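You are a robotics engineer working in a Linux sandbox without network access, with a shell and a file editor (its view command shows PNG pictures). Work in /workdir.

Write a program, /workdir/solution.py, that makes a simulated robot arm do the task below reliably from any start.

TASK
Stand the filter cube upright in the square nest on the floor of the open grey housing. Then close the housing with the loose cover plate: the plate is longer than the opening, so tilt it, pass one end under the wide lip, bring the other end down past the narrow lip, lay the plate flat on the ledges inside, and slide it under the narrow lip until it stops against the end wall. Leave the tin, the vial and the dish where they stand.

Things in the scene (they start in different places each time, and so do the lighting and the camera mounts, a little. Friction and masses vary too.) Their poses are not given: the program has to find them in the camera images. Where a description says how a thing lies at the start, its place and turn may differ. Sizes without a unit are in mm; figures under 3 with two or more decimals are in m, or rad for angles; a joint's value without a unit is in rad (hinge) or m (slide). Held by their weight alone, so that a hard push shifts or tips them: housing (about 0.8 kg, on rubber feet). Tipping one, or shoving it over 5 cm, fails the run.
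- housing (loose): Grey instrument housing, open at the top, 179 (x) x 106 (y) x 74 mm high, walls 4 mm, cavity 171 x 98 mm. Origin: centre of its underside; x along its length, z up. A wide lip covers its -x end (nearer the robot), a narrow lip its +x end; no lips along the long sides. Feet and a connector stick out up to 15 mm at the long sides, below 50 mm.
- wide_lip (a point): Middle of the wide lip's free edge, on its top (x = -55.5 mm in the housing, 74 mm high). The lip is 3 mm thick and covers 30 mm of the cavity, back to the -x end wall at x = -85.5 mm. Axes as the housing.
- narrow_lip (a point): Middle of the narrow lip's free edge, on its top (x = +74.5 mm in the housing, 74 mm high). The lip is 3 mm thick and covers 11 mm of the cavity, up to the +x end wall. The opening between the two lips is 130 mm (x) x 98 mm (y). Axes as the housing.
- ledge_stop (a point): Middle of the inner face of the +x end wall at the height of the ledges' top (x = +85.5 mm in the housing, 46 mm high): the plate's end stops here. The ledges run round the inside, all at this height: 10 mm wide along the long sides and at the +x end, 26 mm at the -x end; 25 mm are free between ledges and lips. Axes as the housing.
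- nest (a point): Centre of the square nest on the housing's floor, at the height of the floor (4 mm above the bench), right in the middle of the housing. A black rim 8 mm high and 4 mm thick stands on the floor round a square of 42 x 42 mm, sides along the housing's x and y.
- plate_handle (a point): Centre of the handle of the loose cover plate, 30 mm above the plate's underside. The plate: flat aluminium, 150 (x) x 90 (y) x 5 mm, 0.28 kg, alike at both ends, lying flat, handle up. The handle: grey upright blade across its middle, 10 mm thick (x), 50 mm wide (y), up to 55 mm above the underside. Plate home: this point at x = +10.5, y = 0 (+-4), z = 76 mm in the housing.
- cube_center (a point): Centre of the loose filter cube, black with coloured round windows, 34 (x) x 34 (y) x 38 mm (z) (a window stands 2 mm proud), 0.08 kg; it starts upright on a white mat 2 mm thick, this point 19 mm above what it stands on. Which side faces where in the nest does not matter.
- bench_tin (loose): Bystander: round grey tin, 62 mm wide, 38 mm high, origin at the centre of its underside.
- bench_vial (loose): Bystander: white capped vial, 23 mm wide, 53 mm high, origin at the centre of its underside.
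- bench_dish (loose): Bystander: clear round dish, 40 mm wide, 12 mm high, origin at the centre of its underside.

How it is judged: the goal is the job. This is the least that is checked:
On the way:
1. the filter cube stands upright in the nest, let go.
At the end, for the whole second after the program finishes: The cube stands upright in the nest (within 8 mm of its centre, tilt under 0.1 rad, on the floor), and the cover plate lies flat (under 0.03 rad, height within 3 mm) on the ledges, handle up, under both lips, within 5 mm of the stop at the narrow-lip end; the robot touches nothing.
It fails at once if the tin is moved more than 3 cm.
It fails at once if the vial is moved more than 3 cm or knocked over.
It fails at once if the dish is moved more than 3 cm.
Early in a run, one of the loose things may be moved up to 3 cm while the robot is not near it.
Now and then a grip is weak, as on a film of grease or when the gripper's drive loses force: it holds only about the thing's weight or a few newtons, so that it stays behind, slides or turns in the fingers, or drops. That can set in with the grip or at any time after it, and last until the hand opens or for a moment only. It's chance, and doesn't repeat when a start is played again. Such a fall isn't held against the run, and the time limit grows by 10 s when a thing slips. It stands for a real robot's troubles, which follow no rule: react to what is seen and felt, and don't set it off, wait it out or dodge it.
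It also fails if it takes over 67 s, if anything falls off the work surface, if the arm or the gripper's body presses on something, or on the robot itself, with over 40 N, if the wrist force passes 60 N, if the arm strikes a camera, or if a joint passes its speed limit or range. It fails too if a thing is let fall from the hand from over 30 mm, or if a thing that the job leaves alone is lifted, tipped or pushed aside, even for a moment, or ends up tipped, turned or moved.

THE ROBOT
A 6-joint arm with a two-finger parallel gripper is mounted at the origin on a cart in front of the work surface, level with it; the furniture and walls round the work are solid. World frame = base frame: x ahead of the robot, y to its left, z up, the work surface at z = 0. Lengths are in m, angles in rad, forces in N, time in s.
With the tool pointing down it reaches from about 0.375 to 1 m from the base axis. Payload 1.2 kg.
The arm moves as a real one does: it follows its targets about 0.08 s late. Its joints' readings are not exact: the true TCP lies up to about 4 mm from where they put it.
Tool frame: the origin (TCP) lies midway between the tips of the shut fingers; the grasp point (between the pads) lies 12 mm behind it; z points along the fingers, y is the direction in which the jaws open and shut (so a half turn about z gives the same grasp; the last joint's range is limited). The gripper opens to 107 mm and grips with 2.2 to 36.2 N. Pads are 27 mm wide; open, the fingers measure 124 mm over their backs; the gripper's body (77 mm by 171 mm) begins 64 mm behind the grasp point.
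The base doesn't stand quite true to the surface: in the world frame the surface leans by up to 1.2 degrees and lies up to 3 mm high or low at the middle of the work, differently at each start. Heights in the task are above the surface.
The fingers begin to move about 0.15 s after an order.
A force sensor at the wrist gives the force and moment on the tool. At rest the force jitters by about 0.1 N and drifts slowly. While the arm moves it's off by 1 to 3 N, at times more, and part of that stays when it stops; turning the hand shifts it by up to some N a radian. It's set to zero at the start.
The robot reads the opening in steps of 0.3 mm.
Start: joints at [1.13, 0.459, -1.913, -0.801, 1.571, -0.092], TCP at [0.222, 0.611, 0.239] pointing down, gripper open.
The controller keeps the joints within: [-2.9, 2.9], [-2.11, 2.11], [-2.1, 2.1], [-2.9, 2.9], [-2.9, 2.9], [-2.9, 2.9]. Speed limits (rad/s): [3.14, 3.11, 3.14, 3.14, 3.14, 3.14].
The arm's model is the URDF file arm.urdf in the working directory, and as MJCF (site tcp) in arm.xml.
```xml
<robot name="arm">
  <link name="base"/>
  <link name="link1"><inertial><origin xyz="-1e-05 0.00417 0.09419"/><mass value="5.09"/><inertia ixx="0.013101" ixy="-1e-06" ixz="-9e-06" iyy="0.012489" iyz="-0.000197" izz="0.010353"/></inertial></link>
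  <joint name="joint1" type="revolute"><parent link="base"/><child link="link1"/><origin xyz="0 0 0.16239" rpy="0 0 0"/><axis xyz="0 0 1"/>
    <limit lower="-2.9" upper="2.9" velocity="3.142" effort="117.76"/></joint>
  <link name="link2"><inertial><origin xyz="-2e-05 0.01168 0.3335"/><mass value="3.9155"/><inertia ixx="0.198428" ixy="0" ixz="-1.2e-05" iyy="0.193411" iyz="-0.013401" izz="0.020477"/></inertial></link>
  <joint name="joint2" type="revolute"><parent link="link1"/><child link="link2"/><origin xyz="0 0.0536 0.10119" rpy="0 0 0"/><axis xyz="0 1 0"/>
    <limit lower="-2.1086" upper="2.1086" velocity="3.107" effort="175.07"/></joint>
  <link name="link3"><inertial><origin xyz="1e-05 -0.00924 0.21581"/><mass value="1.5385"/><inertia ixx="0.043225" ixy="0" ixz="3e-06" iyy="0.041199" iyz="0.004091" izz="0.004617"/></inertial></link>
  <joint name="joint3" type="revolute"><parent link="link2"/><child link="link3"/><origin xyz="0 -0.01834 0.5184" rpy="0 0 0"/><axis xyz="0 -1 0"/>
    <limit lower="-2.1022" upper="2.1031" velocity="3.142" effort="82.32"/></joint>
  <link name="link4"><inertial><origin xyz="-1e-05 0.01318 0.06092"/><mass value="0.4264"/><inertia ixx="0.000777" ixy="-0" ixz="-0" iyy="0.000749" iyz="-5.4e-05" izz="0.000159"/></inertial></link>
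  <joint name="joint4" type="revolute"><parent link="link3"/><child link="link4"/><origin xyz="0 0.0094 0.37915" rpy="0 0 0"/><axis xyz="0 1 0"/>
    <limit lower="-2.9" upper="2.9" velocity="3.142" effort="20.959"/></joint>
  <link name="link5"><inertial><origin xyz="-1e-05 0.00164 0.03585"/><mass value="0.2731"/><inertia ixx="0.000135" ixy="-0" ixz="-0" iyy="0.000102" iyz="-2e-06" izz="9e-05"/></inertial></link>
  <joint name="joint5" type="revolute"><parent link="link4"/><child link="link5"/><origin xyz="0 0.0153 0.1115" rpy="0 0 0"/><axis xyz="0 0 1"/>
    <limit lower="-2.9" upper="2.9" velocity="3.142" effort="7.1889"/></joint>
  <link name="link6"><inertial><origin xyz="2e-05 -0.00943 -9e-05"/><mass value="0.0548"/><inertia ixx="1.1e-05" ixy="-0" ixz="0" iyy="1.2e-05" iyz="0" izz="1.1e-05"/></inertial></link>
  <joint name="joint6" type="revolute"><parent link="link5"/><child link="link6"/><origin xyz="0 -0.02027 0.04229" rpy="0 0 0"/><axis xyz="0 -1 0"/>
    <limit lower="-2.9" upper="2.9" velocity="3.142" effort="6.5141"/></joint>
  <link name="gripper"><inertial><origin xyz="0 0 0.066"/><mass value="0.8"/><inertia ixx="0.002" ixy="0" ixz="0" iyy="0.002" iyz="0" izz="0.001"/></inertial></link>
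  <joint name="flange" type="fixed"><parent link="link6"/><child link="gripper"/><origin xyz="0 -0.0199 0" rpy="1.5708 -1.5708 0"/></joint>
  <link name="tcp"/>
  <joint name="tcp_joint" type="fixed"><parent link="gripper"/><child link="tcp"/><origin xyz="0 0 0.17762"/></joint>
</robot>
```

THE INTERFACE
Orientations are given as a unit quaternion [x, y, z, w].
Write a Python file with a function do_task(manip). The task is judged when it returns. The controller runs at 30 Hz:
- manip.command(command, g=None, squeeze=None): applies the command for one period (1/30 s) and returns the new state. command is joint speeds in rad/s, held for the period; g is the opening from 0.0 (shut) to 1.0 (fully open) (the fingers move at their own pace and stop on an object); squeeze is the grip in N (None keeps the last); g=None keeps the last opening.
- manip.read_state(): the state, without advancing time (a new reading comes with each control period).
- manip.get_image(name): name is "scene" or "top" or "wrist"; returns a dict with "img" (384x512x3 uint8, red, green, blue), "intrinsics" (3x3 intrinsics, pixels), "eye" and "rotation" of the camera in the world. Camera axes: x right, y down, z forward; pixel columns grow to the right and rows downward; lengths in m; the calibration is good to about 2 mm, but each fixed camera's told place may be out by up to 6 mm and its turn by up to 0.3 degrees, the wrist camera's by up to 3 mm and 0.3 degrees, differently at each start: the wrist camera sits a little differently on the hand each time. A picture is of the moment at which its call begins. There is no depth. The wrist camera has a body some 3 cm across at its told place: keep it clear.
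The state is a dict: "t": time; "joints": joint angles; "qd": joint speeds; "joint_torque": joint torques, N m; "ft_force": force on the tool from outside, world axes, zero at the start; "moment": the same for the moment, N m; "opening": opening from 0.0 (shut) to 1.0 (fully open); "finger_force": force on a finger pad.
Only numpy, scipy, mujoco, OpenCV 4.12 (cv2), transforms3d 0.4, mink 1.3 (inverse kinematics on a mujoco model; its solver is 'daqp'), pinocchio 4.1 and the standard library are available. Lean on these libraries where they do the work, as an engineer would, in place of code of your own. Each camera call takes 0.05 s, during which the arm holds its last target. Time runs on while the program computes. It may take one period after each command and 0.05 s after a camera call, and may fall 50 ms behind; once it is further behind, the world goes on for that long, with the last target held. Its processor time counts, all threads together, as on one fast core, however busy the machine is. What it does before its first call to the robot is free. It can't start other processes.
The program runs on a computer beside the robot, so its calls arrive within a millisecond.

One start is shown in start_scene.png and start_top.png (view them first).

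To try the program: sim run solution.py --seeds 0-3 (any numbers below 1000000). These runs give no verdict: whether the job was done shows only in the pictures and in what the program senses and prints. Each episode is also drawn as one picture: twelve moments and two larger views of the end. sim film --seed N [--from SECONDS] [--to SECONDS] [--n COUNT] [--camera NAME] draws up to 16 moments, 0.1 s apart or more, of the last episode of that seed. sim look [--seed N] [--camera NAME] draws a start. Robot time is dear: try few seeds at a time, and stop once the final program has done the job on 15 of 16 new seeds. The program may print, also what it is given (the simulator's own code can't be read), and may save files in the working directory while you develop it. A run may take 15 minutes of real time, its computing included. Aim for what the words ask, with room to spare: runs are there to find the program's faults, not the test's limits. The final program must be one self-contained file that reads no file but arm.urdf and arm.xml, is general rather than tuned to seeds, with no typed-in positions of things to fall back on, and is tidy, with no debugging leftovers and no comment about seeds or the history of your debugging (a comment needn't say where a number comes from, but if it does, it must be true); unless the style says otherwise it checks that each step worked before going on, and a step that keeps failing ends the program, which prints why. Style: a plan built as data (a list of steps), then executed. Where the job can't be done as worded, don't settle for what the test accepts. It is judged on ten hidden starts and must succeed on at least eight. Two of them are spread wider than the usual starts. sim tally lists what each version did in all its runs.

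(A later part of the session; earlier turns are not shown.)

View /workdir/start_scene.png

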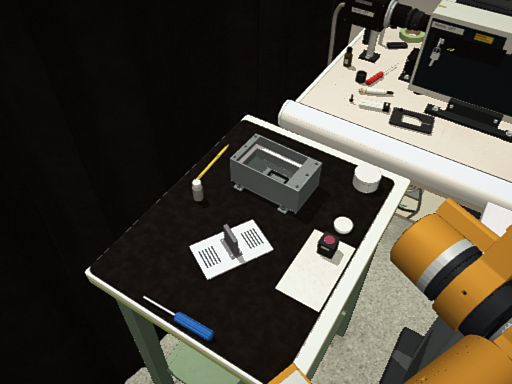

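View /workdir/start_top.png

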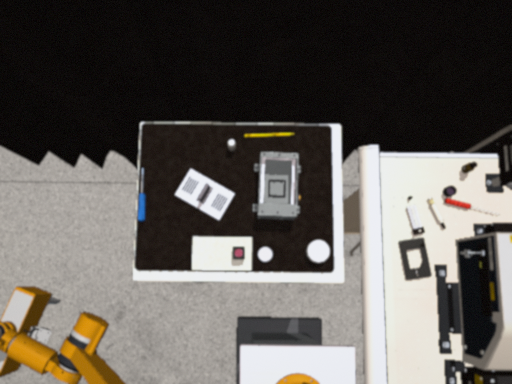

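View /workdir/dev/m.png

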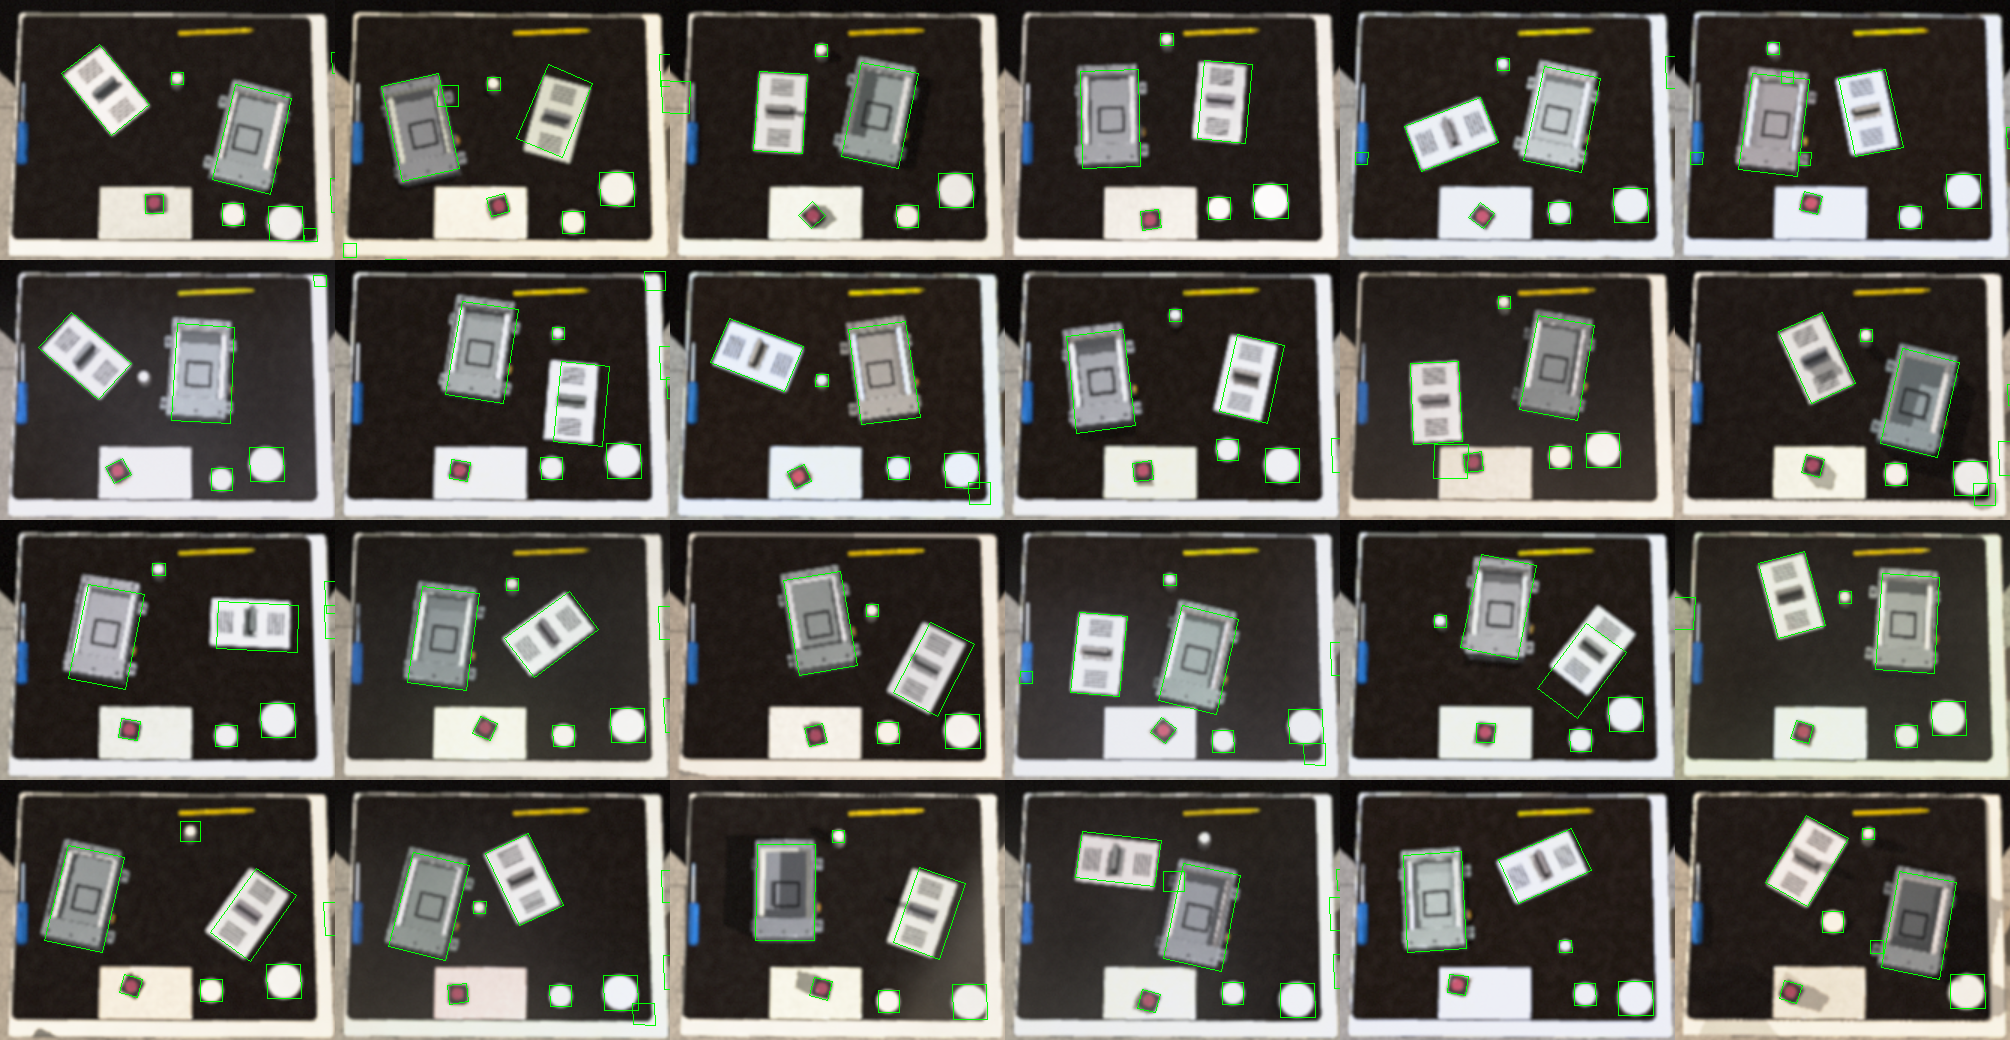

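```bash
cd /workdir; cat > dev/ed.py <<'E'
import re
class Ed:
    def __init__(s):s.t=open('/workdir/solution.py').read()
    def r(s,a,b):
        assert s.t.count(a)==1,(s.t.count(a),a);s.t=s.t.replace(a,b)
    def f(s,name,new):
        m=re.search(r'^( *)def '+name+r'\(.*\n(?:\1 +.*\n|\n(?=\1 +\S))*',s.t,re.M);assert m,name
        s.t=s.t[:m.start()]+new.lstrip('\n')+s.t[m.end():]
    def w(s):open('/workdir/solution.py','w').write(s.t)
E
python - <<'E'
import sys;sys.path.insert(0,'dev');from ed import Ed
e=Ed()
e.f('locate_anywhere','''
def locate_anywhere(body, yaws, top, scene):
    """Find a standing thing anywhere in the work area: the top camera proposes, the scene camera confirms."""
    centre, step = WORK_AREA.mean(1), 10 * MM
    area = grid(*(span(half, step) for half in np.ptp(WORK_AREA, axis=1) / 2))
    near = span(32 * MM, 4 * MM)
    fits = []
    for pose in search(body, [level((*centre, 0), yaw) for yaw in yaws], area, step, [top], 16):
        spins = [pose @ turn(Z * angle) for angle in span(6 * DEG, 6 * DEG)]
        fits.append(locate(body, spins, grid(near, near), 4 * MM, [scene], STANDING, keep=1))
        if fits[-1].support > 0.8:
            break
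    return max(fits, key=lambda fit: fit.support)
''')
e.f('locate_bystanders','''
def locate_bystanders(top, others):
    """Boxes round the bright round things in the top picture, as (body, pose) pairs."""
    found = []
    for width, height in BYSTANDER_SIZES:
        radius = width / 2 * MM / top.pixel_size(np.r_[WORK_AREA.mean(1), height * MM])
        axis = span(radius + 3, 1)
        template = np.float32(np.clip(0.5 + (radius - np.hypot(axis, axis[:, None])) / 2, 0, 1))
        scores = cv2.matchTemplate(top.planes[BRIGHTNESS], template, cv2.TM_CCOEFF_NORMED)
        peaks = np.argwhere((scores == cv2.dilate(scores, np.ones((9, 9)))) & (scores > 0.6))
        for peak in sorted(peaks, key=lambda peak: -scores[tuple(peak)]):
            foot = top.at_height(peak[::-1] + axis[-1], height * MM) * (1, 1, 0)
            if in_work_area(foot) and not any(over(body, pose, foot) for body, pose in (*others, *found)):
                side = (-width / 2, width / 2)
                found.append((Body("bystander", [(side, side, (0, height))]), shift(foot)))
                break
    return found
''')
e.r("((62, 38), (23, 53), (40, 12))  # width and height of tin, vial and dish","((62, 38), (40, 12), (23, 53))  # width and height of tin, dish and vial")
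e.w()
E
sed -i 's/round(f.support,2)/round(float(f.support),2)/' dev/surv.py; python dev/surv.py
cat > dev/logtail.py <<'E'


# ---- development logging
import pickle as _pk, time as _tm, os as _os
np.set_printoptions(precision=1,suppress=True,linewidth=200)
def _show(p):return f"{p[:3,3]*1000} {Rotation.from_matrix(p[:3,:3]).as_euler('xyz',degrees=True)}"
_LOG=dict(states=[],shots=[],fits=[],steps=[])
class _M:
    def __init__(s,m):s.m=m;s.t=0
    def read_state(s):return s.m.read_state()
    def command(s,*a,**k):
        r=s.m.command(*a,**k);s.t=r['t'];_LOG['states'].append(r);return r
    def get_image(s,n):
        r=s.m.get_image(n);_LOG['shots'].append((n,s.t,r,_LOG['states'][-1] if _LOG['states'] else None));return r
_acc=Job.accept
def _accept(j,b,f):
    if f is not None:
        rel=inverse(j.poses[HOUSING])@f.pose if HOUSING in j.poses else f.pose
        x='   grip '+_show(DOWN@inverse(j.arm.tool)@f.pose) if holding(j) and b is not HOUSING else ''
        _LOG['steps'].append(f"      {b.name} {f.support:.2f} {_show(f.pose)} inH {_show(rel)}{x}")
        _LOG['fits'].append((b.name,len(_LOG['shots'])-1,f.pose,f.support))
    _acc(j,b,f)
Job.accept=_accept
def _wrap(st):
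    def a(j):
        _LOG['steps'].append(f"{j.arm.state['t']:.1f} {st.name} gap {j.arm.gap:.1f}")
        try:st.action(j)
        except StepFailed as e:_LOG['steps'].append(f"{j.arm.state['t']:.1f}  FAILED {e}");raise
    import dataclasses;return dataclasses.replace(st,action=a)
PLAN=[_wrap(s) for s in PLAN]
_touch=Arm.touch
def _t(a,d,dist,*k,**kw):
    p=a.tool[:3,3];n=len(a.forces);r=_touch(a,d,dist,*k,**kw);F=(a.forces[n]-np.array(a.forces[n:]))@d
    _LOG['steps'].append(f"      touch {r} after {(a.tool[:3,3]-p)@d*1000:.1f} of {dist*1000:.1f} peak {F.max():.1f} end {F[-1]:.1f}");return r
Arm.touch=_t
_do=do_task
def do_task(m):
    try:_do(_M(m))
    finally:
        n=f"dev/log_{int(_LOG['shots'][0][2]['intrinsics'][0][0]*1000)%100000}.pkl";_pk.dump(_LOG,open(n,'wb'));print(n)
        if VERBOSE:print('\n'.join(_LOG['steps']))
E
cat > dev/run.sh <<'E'
cd /workdir; (cat solution.py; [ -n "$3" ] && cat $3; cat dev/logtail.py; echo "VERBOSE=${2:-1}") > dev/logged.py; sim run dev/logged.py --seeds $1
E
sh dev/run.sh 0
```

View /workdir/dev/m.png

```text
0 [0.86, 1.0] 1.83 3
1 [0.28, 0.38] 3.45 3
2 [0.93, 1.0] 1.67 3
3 [0.95, 0.99] 1.74 3
4 [0.93, 1.0] 1.68 3
5 [0.94, 1.0] 1.88 3
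6 [0.95, 1.0] 1.74 3
7 [0.95, 0.99] 1.97 3
8 [0.96, 1.0] 1.43 3
9 [0.89, 0.94] 1.74 3
10 [0.93, 0.99] 1.57 3
11 [0.89, 1.0] 1.69 3
12 [0.66, 0.88] 2.15 3
13 [0.95, 0.93] 1.73 3
14 [0.94, 0.93] 1.7 3
15 [0.93, 1.0] 1.5 3
16 [0.32, 0.53] 2.99 3
17 [0.95, 0.99] 1.68 3
18 [0.91, 0.89] 1.82 3
19 [0.92, 0.99] 1.52 3
20 [0.96, 0.96] 1.32 3
21 [0.95, 0.97] 1.38 3
22 [0.95, 0.95] 1.45 3
23 [0.9, 0.98] 1.5 3
seed 0: ran (15.66 s, 0.86 s of it while the program computed)
  peaks (forces smoothed over 0.04 s; joint_speed as a share of its limit): {'wrist_N': 5.05, 'joint_speed': 0.73}
  printed:
    12.6 s: could not check the cube: the cube does not stand in the nest
    14.2 s: could not check the cube: the cube does not stand in the nest
    Giving up: this step has failed 2 times.
    dev/log_82575.pkl
    0.0 survey the bench gap 107.1
          housing 0.85 [537.5  20.8  -1.9] [  0.6   0.4 -14. ] inH [537.5  20.8  -1.9] [  0.6   0.4 -14. ]
          plate 1.00 [631.8 291.    2.8] [ 1.7 -0.4 39.2] inH [ 26.1 285.    2. ] [ 1.1 -0.2 53.2]
    0.0 find the cube gap 107.1
          cube 0.97 [420.7 204.1  20.4] [-0.2 -0.2  6.7] inH [-157.8  149.8   19.7] [-0.8 -0.3 20.7]
    3.3 grasp the cube gap 107.1
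          cube 0.95 [419.9 203.7  23. ] [ 0.  -0.1  6.4] inH [-158.5  149.2   22.3] [-0.7 -0.2 20.4]
    5.6 lift the cube gap 33.9
          cube 0.97 [421.4 204.   37.6] [-0.1 -0.3  6.5] inH [-157.2  150.1   36.9] [-0.7 -0.5 20.5]   grip [ 0.2 -0.2  7.3] [ 0.   0.2 89.8]
    6.1 carry the cube over the nest gap 33.9
          cube 0.97 [538.   19.3 114. ] [  0.6   0.4 -14.2] inH [  0.1  -0.2 115.9] [ 0.1  0.  -0.2]   grip [ 0.3 -0.3  7.6] [ 0.1  0.3 89.6]
          housing 0.91 [543.9  28.2   5. ] [  0.7  -0.2 -13.3] inH [4.4 8.7 6.8] [ 0.2 -0.6  0.7]
    7.9 lower the cube gap 33.9
          cube 0.96 [543.8  27.7  45.6] [  0.7  -0.5 -13.3] inH [ 0.2  0.1 40.6] [-0.1 -0.3 -0.1]   grip [ 0.3 -0.2  7.5] [ 0.   0.  89.6]
          housing 0.73 [543.6  28.3   5. ] [  0.9  -0.1 -13.3] inH [-0.3  0.   0. ] [ 0.2  0.2 -0.1]
    9.1 seat the cube gap 33.9
          touch True after 14.2 of 16.0 peak 6.8 end 5.5
    11.6 check the cube gap 56.0
          housing 0.84 [543.8  28.    5. ] [  0.7  -0.  -13.2] inH [ 0.3 -0.2  0. ] [-0.2  0.1  0.1]
          cube 0.96 [544.5  28.2  21.3] [ 0.5  0.1 77.3] inH [ 0.6  0.5 16.3] [ 0.5  0.8 90.5]
    12.6  FAILED the cube does not stand in the nest
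    12.6 find the cube gap 56.0
          cube 0.91 [544.4  28.2  22.2] [ 0.2  0.1 76.5] inH [ 0.5  0.5 17.2] [ 0.2  0.9 89.7]
    13.5 check the cube gap 56.0
          housing 0.83 [543.9  28.    5. ] [  0.7  -0.1 -13.2] inH [ 0.1  0.  -0. ] [ 0.  -0.1 -0. ]
          cube 0.92 [544.5  28.2  21.4] [-0.   0.1 76.5] inH [ 0.6  0.5 16.4] [ 0.   0.9 89.7]
    14.2  FAILED the cube does not stand in the nest
seed 0 drawn, picture: /workdir/pics/film_5_0.png
1 run
```

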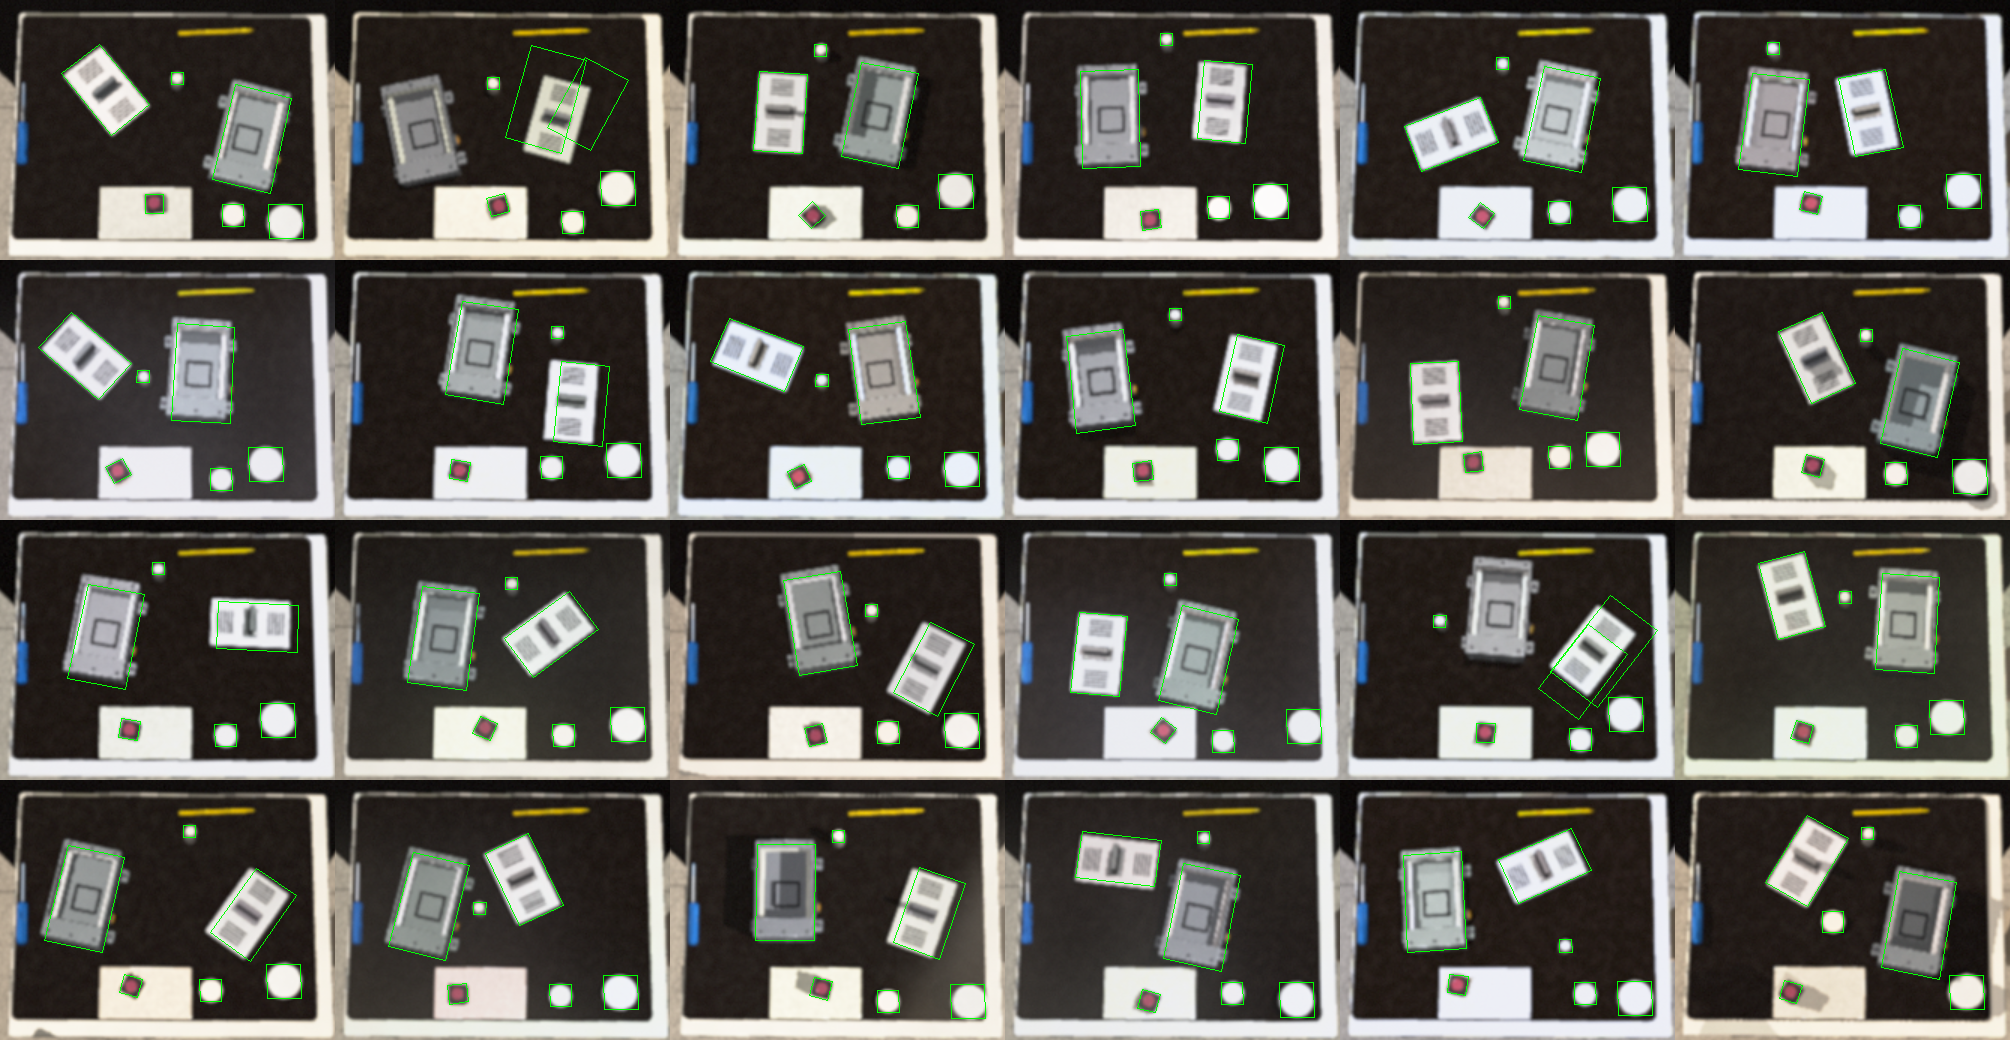

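```bash
cd /workdir; cat >> dev/t.py <<'E'
class _Fake:
    def read_state(s):return dict(joints=np.zeros(6),ft_force=np.zeros(3),opening=1,t=0)
ARM=Arm(_Fake());BODY={b.name:b for b in(CUBE,PLATE,HOUSING)}
def load(n):return pickle.load(open(f'dev/log_{n}.pkl','rb'))
def vw(G,k):
    n,t,r,s=G['shots'][k]
    return View(r,[(hand_model(s['opening']*107),ARM.forward(s['joints']))] if s else [])
E
cat > dev/a.py <<'E'
exec(open('solution.py').read());exec(open('dev/t.py').read())
G=load(82575);I=[]
for n,k,p,s in G['fits'][2:10]:
    v=vw(G,k);I.append(draw(v,BODY[n],p,500))
    if n=='cube':
        e,px,nr=v.visible_edges(CUBE,p);pts,f,nr,d=v.nearest_edges(CUBE,p,2);ok=np.isfinite(d)
        out=np.sign(((px-v.project(transform(p,np.array([0,0,.015]))))*nr).sum(1));r=((f-px)*nr).sum(1)*out*v.pixel_size(p[:3,3])*1000
        print(k,v.pixel_size(p[:3,3])*1000,[np.median(r[ok&m]).round(2) for m in(e['plane']==1,(e['plane']==0)&(pts[:,2]>.0189),pts[:,2]<-.0189,abs(pts[:,2])<.0189)])
mont(I,4)
E
python dev/a.py
```

View /workdir/dev/m.png

```text
2 0.7477717961127817 [np.float64(0.01), np.float64(-0.01), np.float64(0.01), np.float64(-0.03)]
3 0.6253813754894254 [np.float64(-0.07), np.float64(0.1), np.float64(-0.06), np.float64(0.05)]
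4 0.5026263571079773 [np.float64(-0.05), np.float64(0.24), np.float64(0.07), np.float64(0.05)]
5 0.5017027793770938 [np.float64(-0.05), np.float64(0.16), np.float64(0.03), np.float64(0.03)]
6 0.5019104569975521 [np.float64(-0.06), np.float64(0.23), np.float64(0.02), np.float64(0.05)]
```

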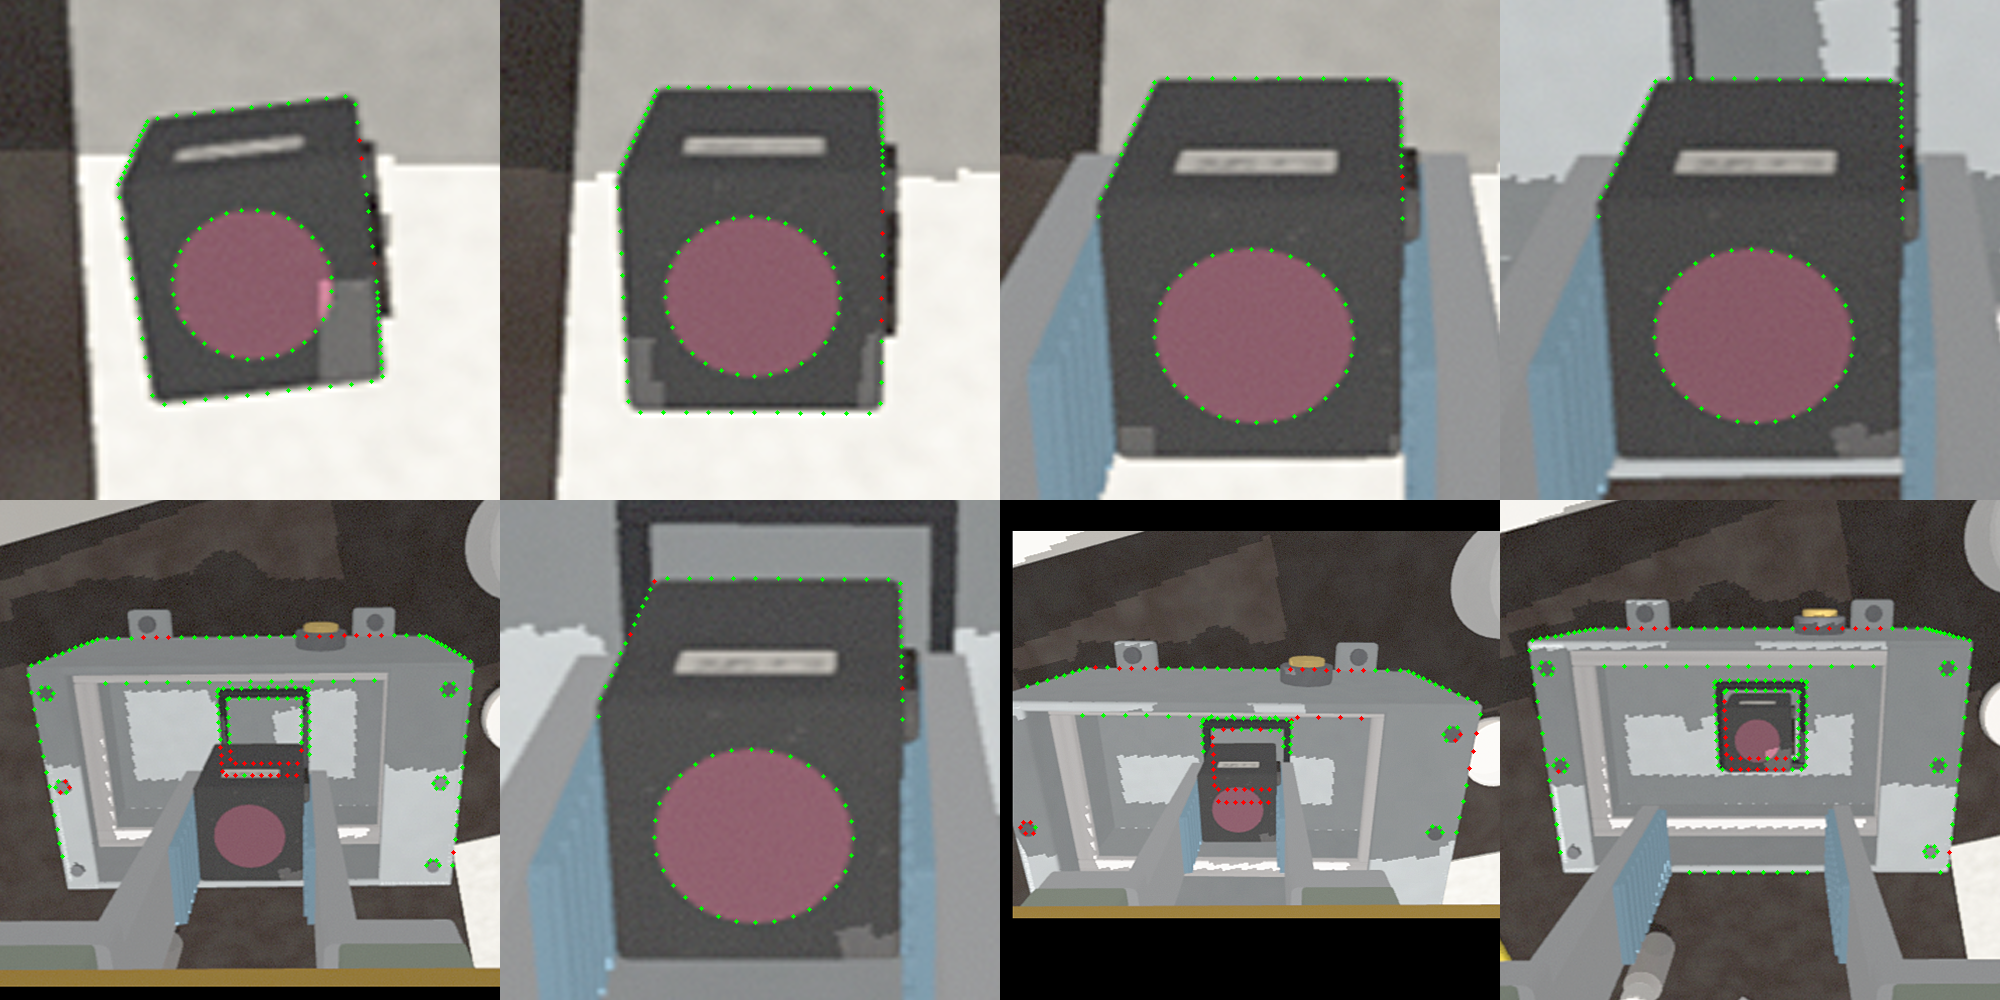

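```bash
cd /workdir; python - <<'E'
import sys;sys.path.insert(0,'dev');from ed import Ed
e=Ed()
e.r("34, 19, 11.5","34, 19, 11.25")
e.r("    body.outline(block, EITHER, 3)\n","    body.outline(block - 0.3 * np.sign(block), EITHER, 3)  # its edges are rounded\n")
e.r("""(-76, -50))]
    return Body("hand", boxes + [((-22, 22), (-86, 86), (-150, -76))])""","""(-76, -50)),
                  ((-18, 18), (pad, pad + 36 * s), (-112, -76))]
    return Body("hand", boxes + [((-39, 39), (-86, 86), (-170, -112))])""")
e.r("self.arm.set_gap(max(self.arm.gap, HANDLE_GAP), wait=False)\n        ","")
e.r("    job.arm.set_gap(HANDLE_GAP, wait=False)\n    approach","    approach")
e.r("def find_plate(job):\n","def find_plate(job):\n    job.arm.set_gap(HANDLE_GAP, wait=False)\n")
e.w()
E
sh dev/run.sh 1; sh dev/run.sh 16
```

```text
seed 1: ran (23.84 s, 0.89 s of it while the program computed)
  peaks (forces smoothed over 0.04 s; joint_speed as a share of its limit): {'wrist_N': 16.47, 'joint_speed': 0.73}
  printed:
    6.3 s: could not grasp the cube: the fingers closed to 41.8 mm
    19.3 s: could not grasp the plate: the hand met something on the way
    22.5 s: could not grasp the plate: the hand met something on the way
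    Giving up: this step has failed 2 times.
    dev/log_82575.pkl
    0.0 survey the bench gap 107.1
          housing 0.96 [554.9 324.   -6.1] [ 0.5  0.9 13. ] inH [554.9 324.   -6.1] [ 0.5  0.9 13. ]
          plate 0.98 [586.5  69.3  -8. ] [  0.8   0.8 -15.4] inH [ -26.3 -255.2    0.1] [  0.8  -0.2 -28.3]
    0.0 find the cube gap 107.1
          cube 0.80 [417.6 182.1  26.3] [ 0.   0.1 39.1] inH [-166.1 -107.1   30.8] [-0.9 -0.5 26.2]
    3.3 grasp the cube gap 56.0
          cube 0.80 [416.  184.9  26.4] [ 0.  -0.  32.4] inH [-167.1 -104.1   30.9] [-0.8 -0.7 19.4]
    6.3  FAILED the fingers closed to 41.8 mm
    6.3 find the cube gap 56.0
          cube 0.80 [417.9 187.9  24.5] [ 0.   0.  10.7] inH [-164.5 -101.6   29. ] [-0.5 -0.9 -2.2]
    7.3 grasp the cube gap 56.0
          cube 0.80 [418.9 187.8  23.7] [-0. -0.  0.] inH [-163.6 -101.9   28.2] [ -0.4  -1.  -13. ]
    9.4 lift the cube gap 34.8
          cube 0.80 [424.1 187.3  37.4] [ 0.2 -0.3 10.7] inH [-158.9 -103.4   42. ] [-0.3 -1.2 -2.2]   grip [1.6 3.1 6.4] [ 0.1  0.1 90. ]
    9.9 carry the cube over the nest gap 34.8
          cube 0.80 [557.2 322.8 110.2] [ 0.6  0.9 13. ] inH [  0.1  -0.5 116.3] [ 0.  0. -0.]   grip [1.7 3.1 6.6] [ 0.1  0.2 90. ]
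          housing 0.82 [552.2 329.    3.6] [ 0.6  1.1 13.6] inH [-1.7  5.6  9.7] [0.  0.2 0.6]
    11.6 lower the cube gap 34.8
          cube 0.80 [553.1 328.8  44.2] [ 0.6  1.2 13.6] inH [ 0.   0.1 40.7] [0.  0.1 0. ]   grip [1.7 3.1 6.6] [ 0.2  0.2 90. ]
          housing 0.74 [552.2 329.1   3.7] [ 0.8  1.2 13.4] inH [-0.   0.1  0.1] [ 0.2  0.1 -0.1]
    12.8 seat the cube gap 34.8
          touch True after 13.6 of 16.0 peak 6.0 end 5.0
    15.2 check the cube gap 56.0
          housing 0.77 [552.3 328.8   3.5] [ 0.3  1.1 13.5] inH [ 0.  -0.3 -0.2] [-0.5 -0.1  0.1]
          cube 0.80 [553.3 328.1  26.1] [-0.   0.   1.6] inH [ 0.4 -0.8 22.6] [ -0.1  -1.1 -11.9]
    16.2 find the plate gap 56.0
          plate 0.55 [590.3  75.9 -11.7] [  0.5   0.4 -14.9] inH [ -21.9 -254.8  -14.3] [  0.7  -0.7 -28.4]
    17.6 grasp the plate gap 35.9
          plate 0.58 [590.1  76.4  -9.2] [ -0.1   0.3 -15.1] inH [ -22.  -254.4  -11.8] [  0.1  -0.8 -28.6]
    19.3  FAILED the hand met something on the way
    19.3 find the plate gap 35.9
          plate 0.54 [582.5  77.3 -11.4] [ -0.3   0.9 -15. ] inH [ -29.1 -251.7  -14.1] [ -0.1  -0.2 -28.5]
    20.3 grasp the plate gap 35.9
          plate 0.58 [590.5  76.1  -9.2] [ -0.5   0.4 -15. ] inH [ -21.7 -254.7  -11.8] [ -0.2  -0.6 -28.5]
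          plate 0.54 [589.9  76.   -9.4] [ -0.7   0.1 -15. ] inH [ -22.2 -254.7  -11.9] [ -0.5  -1.  -28.5]
    22.5  FAILED the hand met something on the way
seed 1 drawn, picture: /workdir/pics/film_6_1.png
1 run
seed 16: ran (11.02 s, 0.76 s of it while the program computed)
  peaks (forces smoothed over 0.04 s; joint_speed as a share of its limit): {'wrist_N': 1.79, 'joint_speed': 0.73}
  printed:
    6.1 s: could not grasp the cube: the fingers closed to 45.8 mm
    9.7 s: could not grasp the cube: the fingers closed to 46.4 mm
    Giving up: this step has failed 2 times.
    dev/log_82575.pkl
    0.0 survey the bench gap 107.1
          housing 0.96 [630.8 192.3  -4.9] [-0.2  0.2 -4.5] inH [630.8 192.3  -4.9] [-0.2  0.2 -4.5]
          plate 0.93 [563.2  14.   -4.9] [  0.2   0.2 -38.3] inH [ -53.4 -183.    -0.6] [  0.4   0.1 -33.8]
    0.0 find the cube gap 107.1
          cube 0.80 [404.6 218.3  23. ] [-0.1 -0.1 25. ] inH [-227.7    8.1   27.3] [ 0.  -0.3 29.5]
    3.2 grasp the cube gap 56.0
          cube 0.80 [401.3 219.7  24.4] [-0.1  0.  10. ] inH [-231.     9.2   28.7] [-0.  -0.1 14.5]
    6.1  FAILED the fingers closed to 45.8 mm
    6.1 find the cube gap 56.0
          cube 0.80 [403.5 220.3  23.1] [-0.1 -0.  35. ] inH [-228.8   10.    27.5] [-0.1 -0.2 39.5]
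    7.1 grasp the cube gap 56.0
          cube 0.80 [402.  220.2  24.4] [-0.  0. 35.] inH [-230.3    9.8   28.8] [-0.  -0.2 39.5]
    9.7  FAILED the fingers closed to 46.4 mm
seed 16 drawn, picture: /workdir/pics/film_7_16.png
1 run
```

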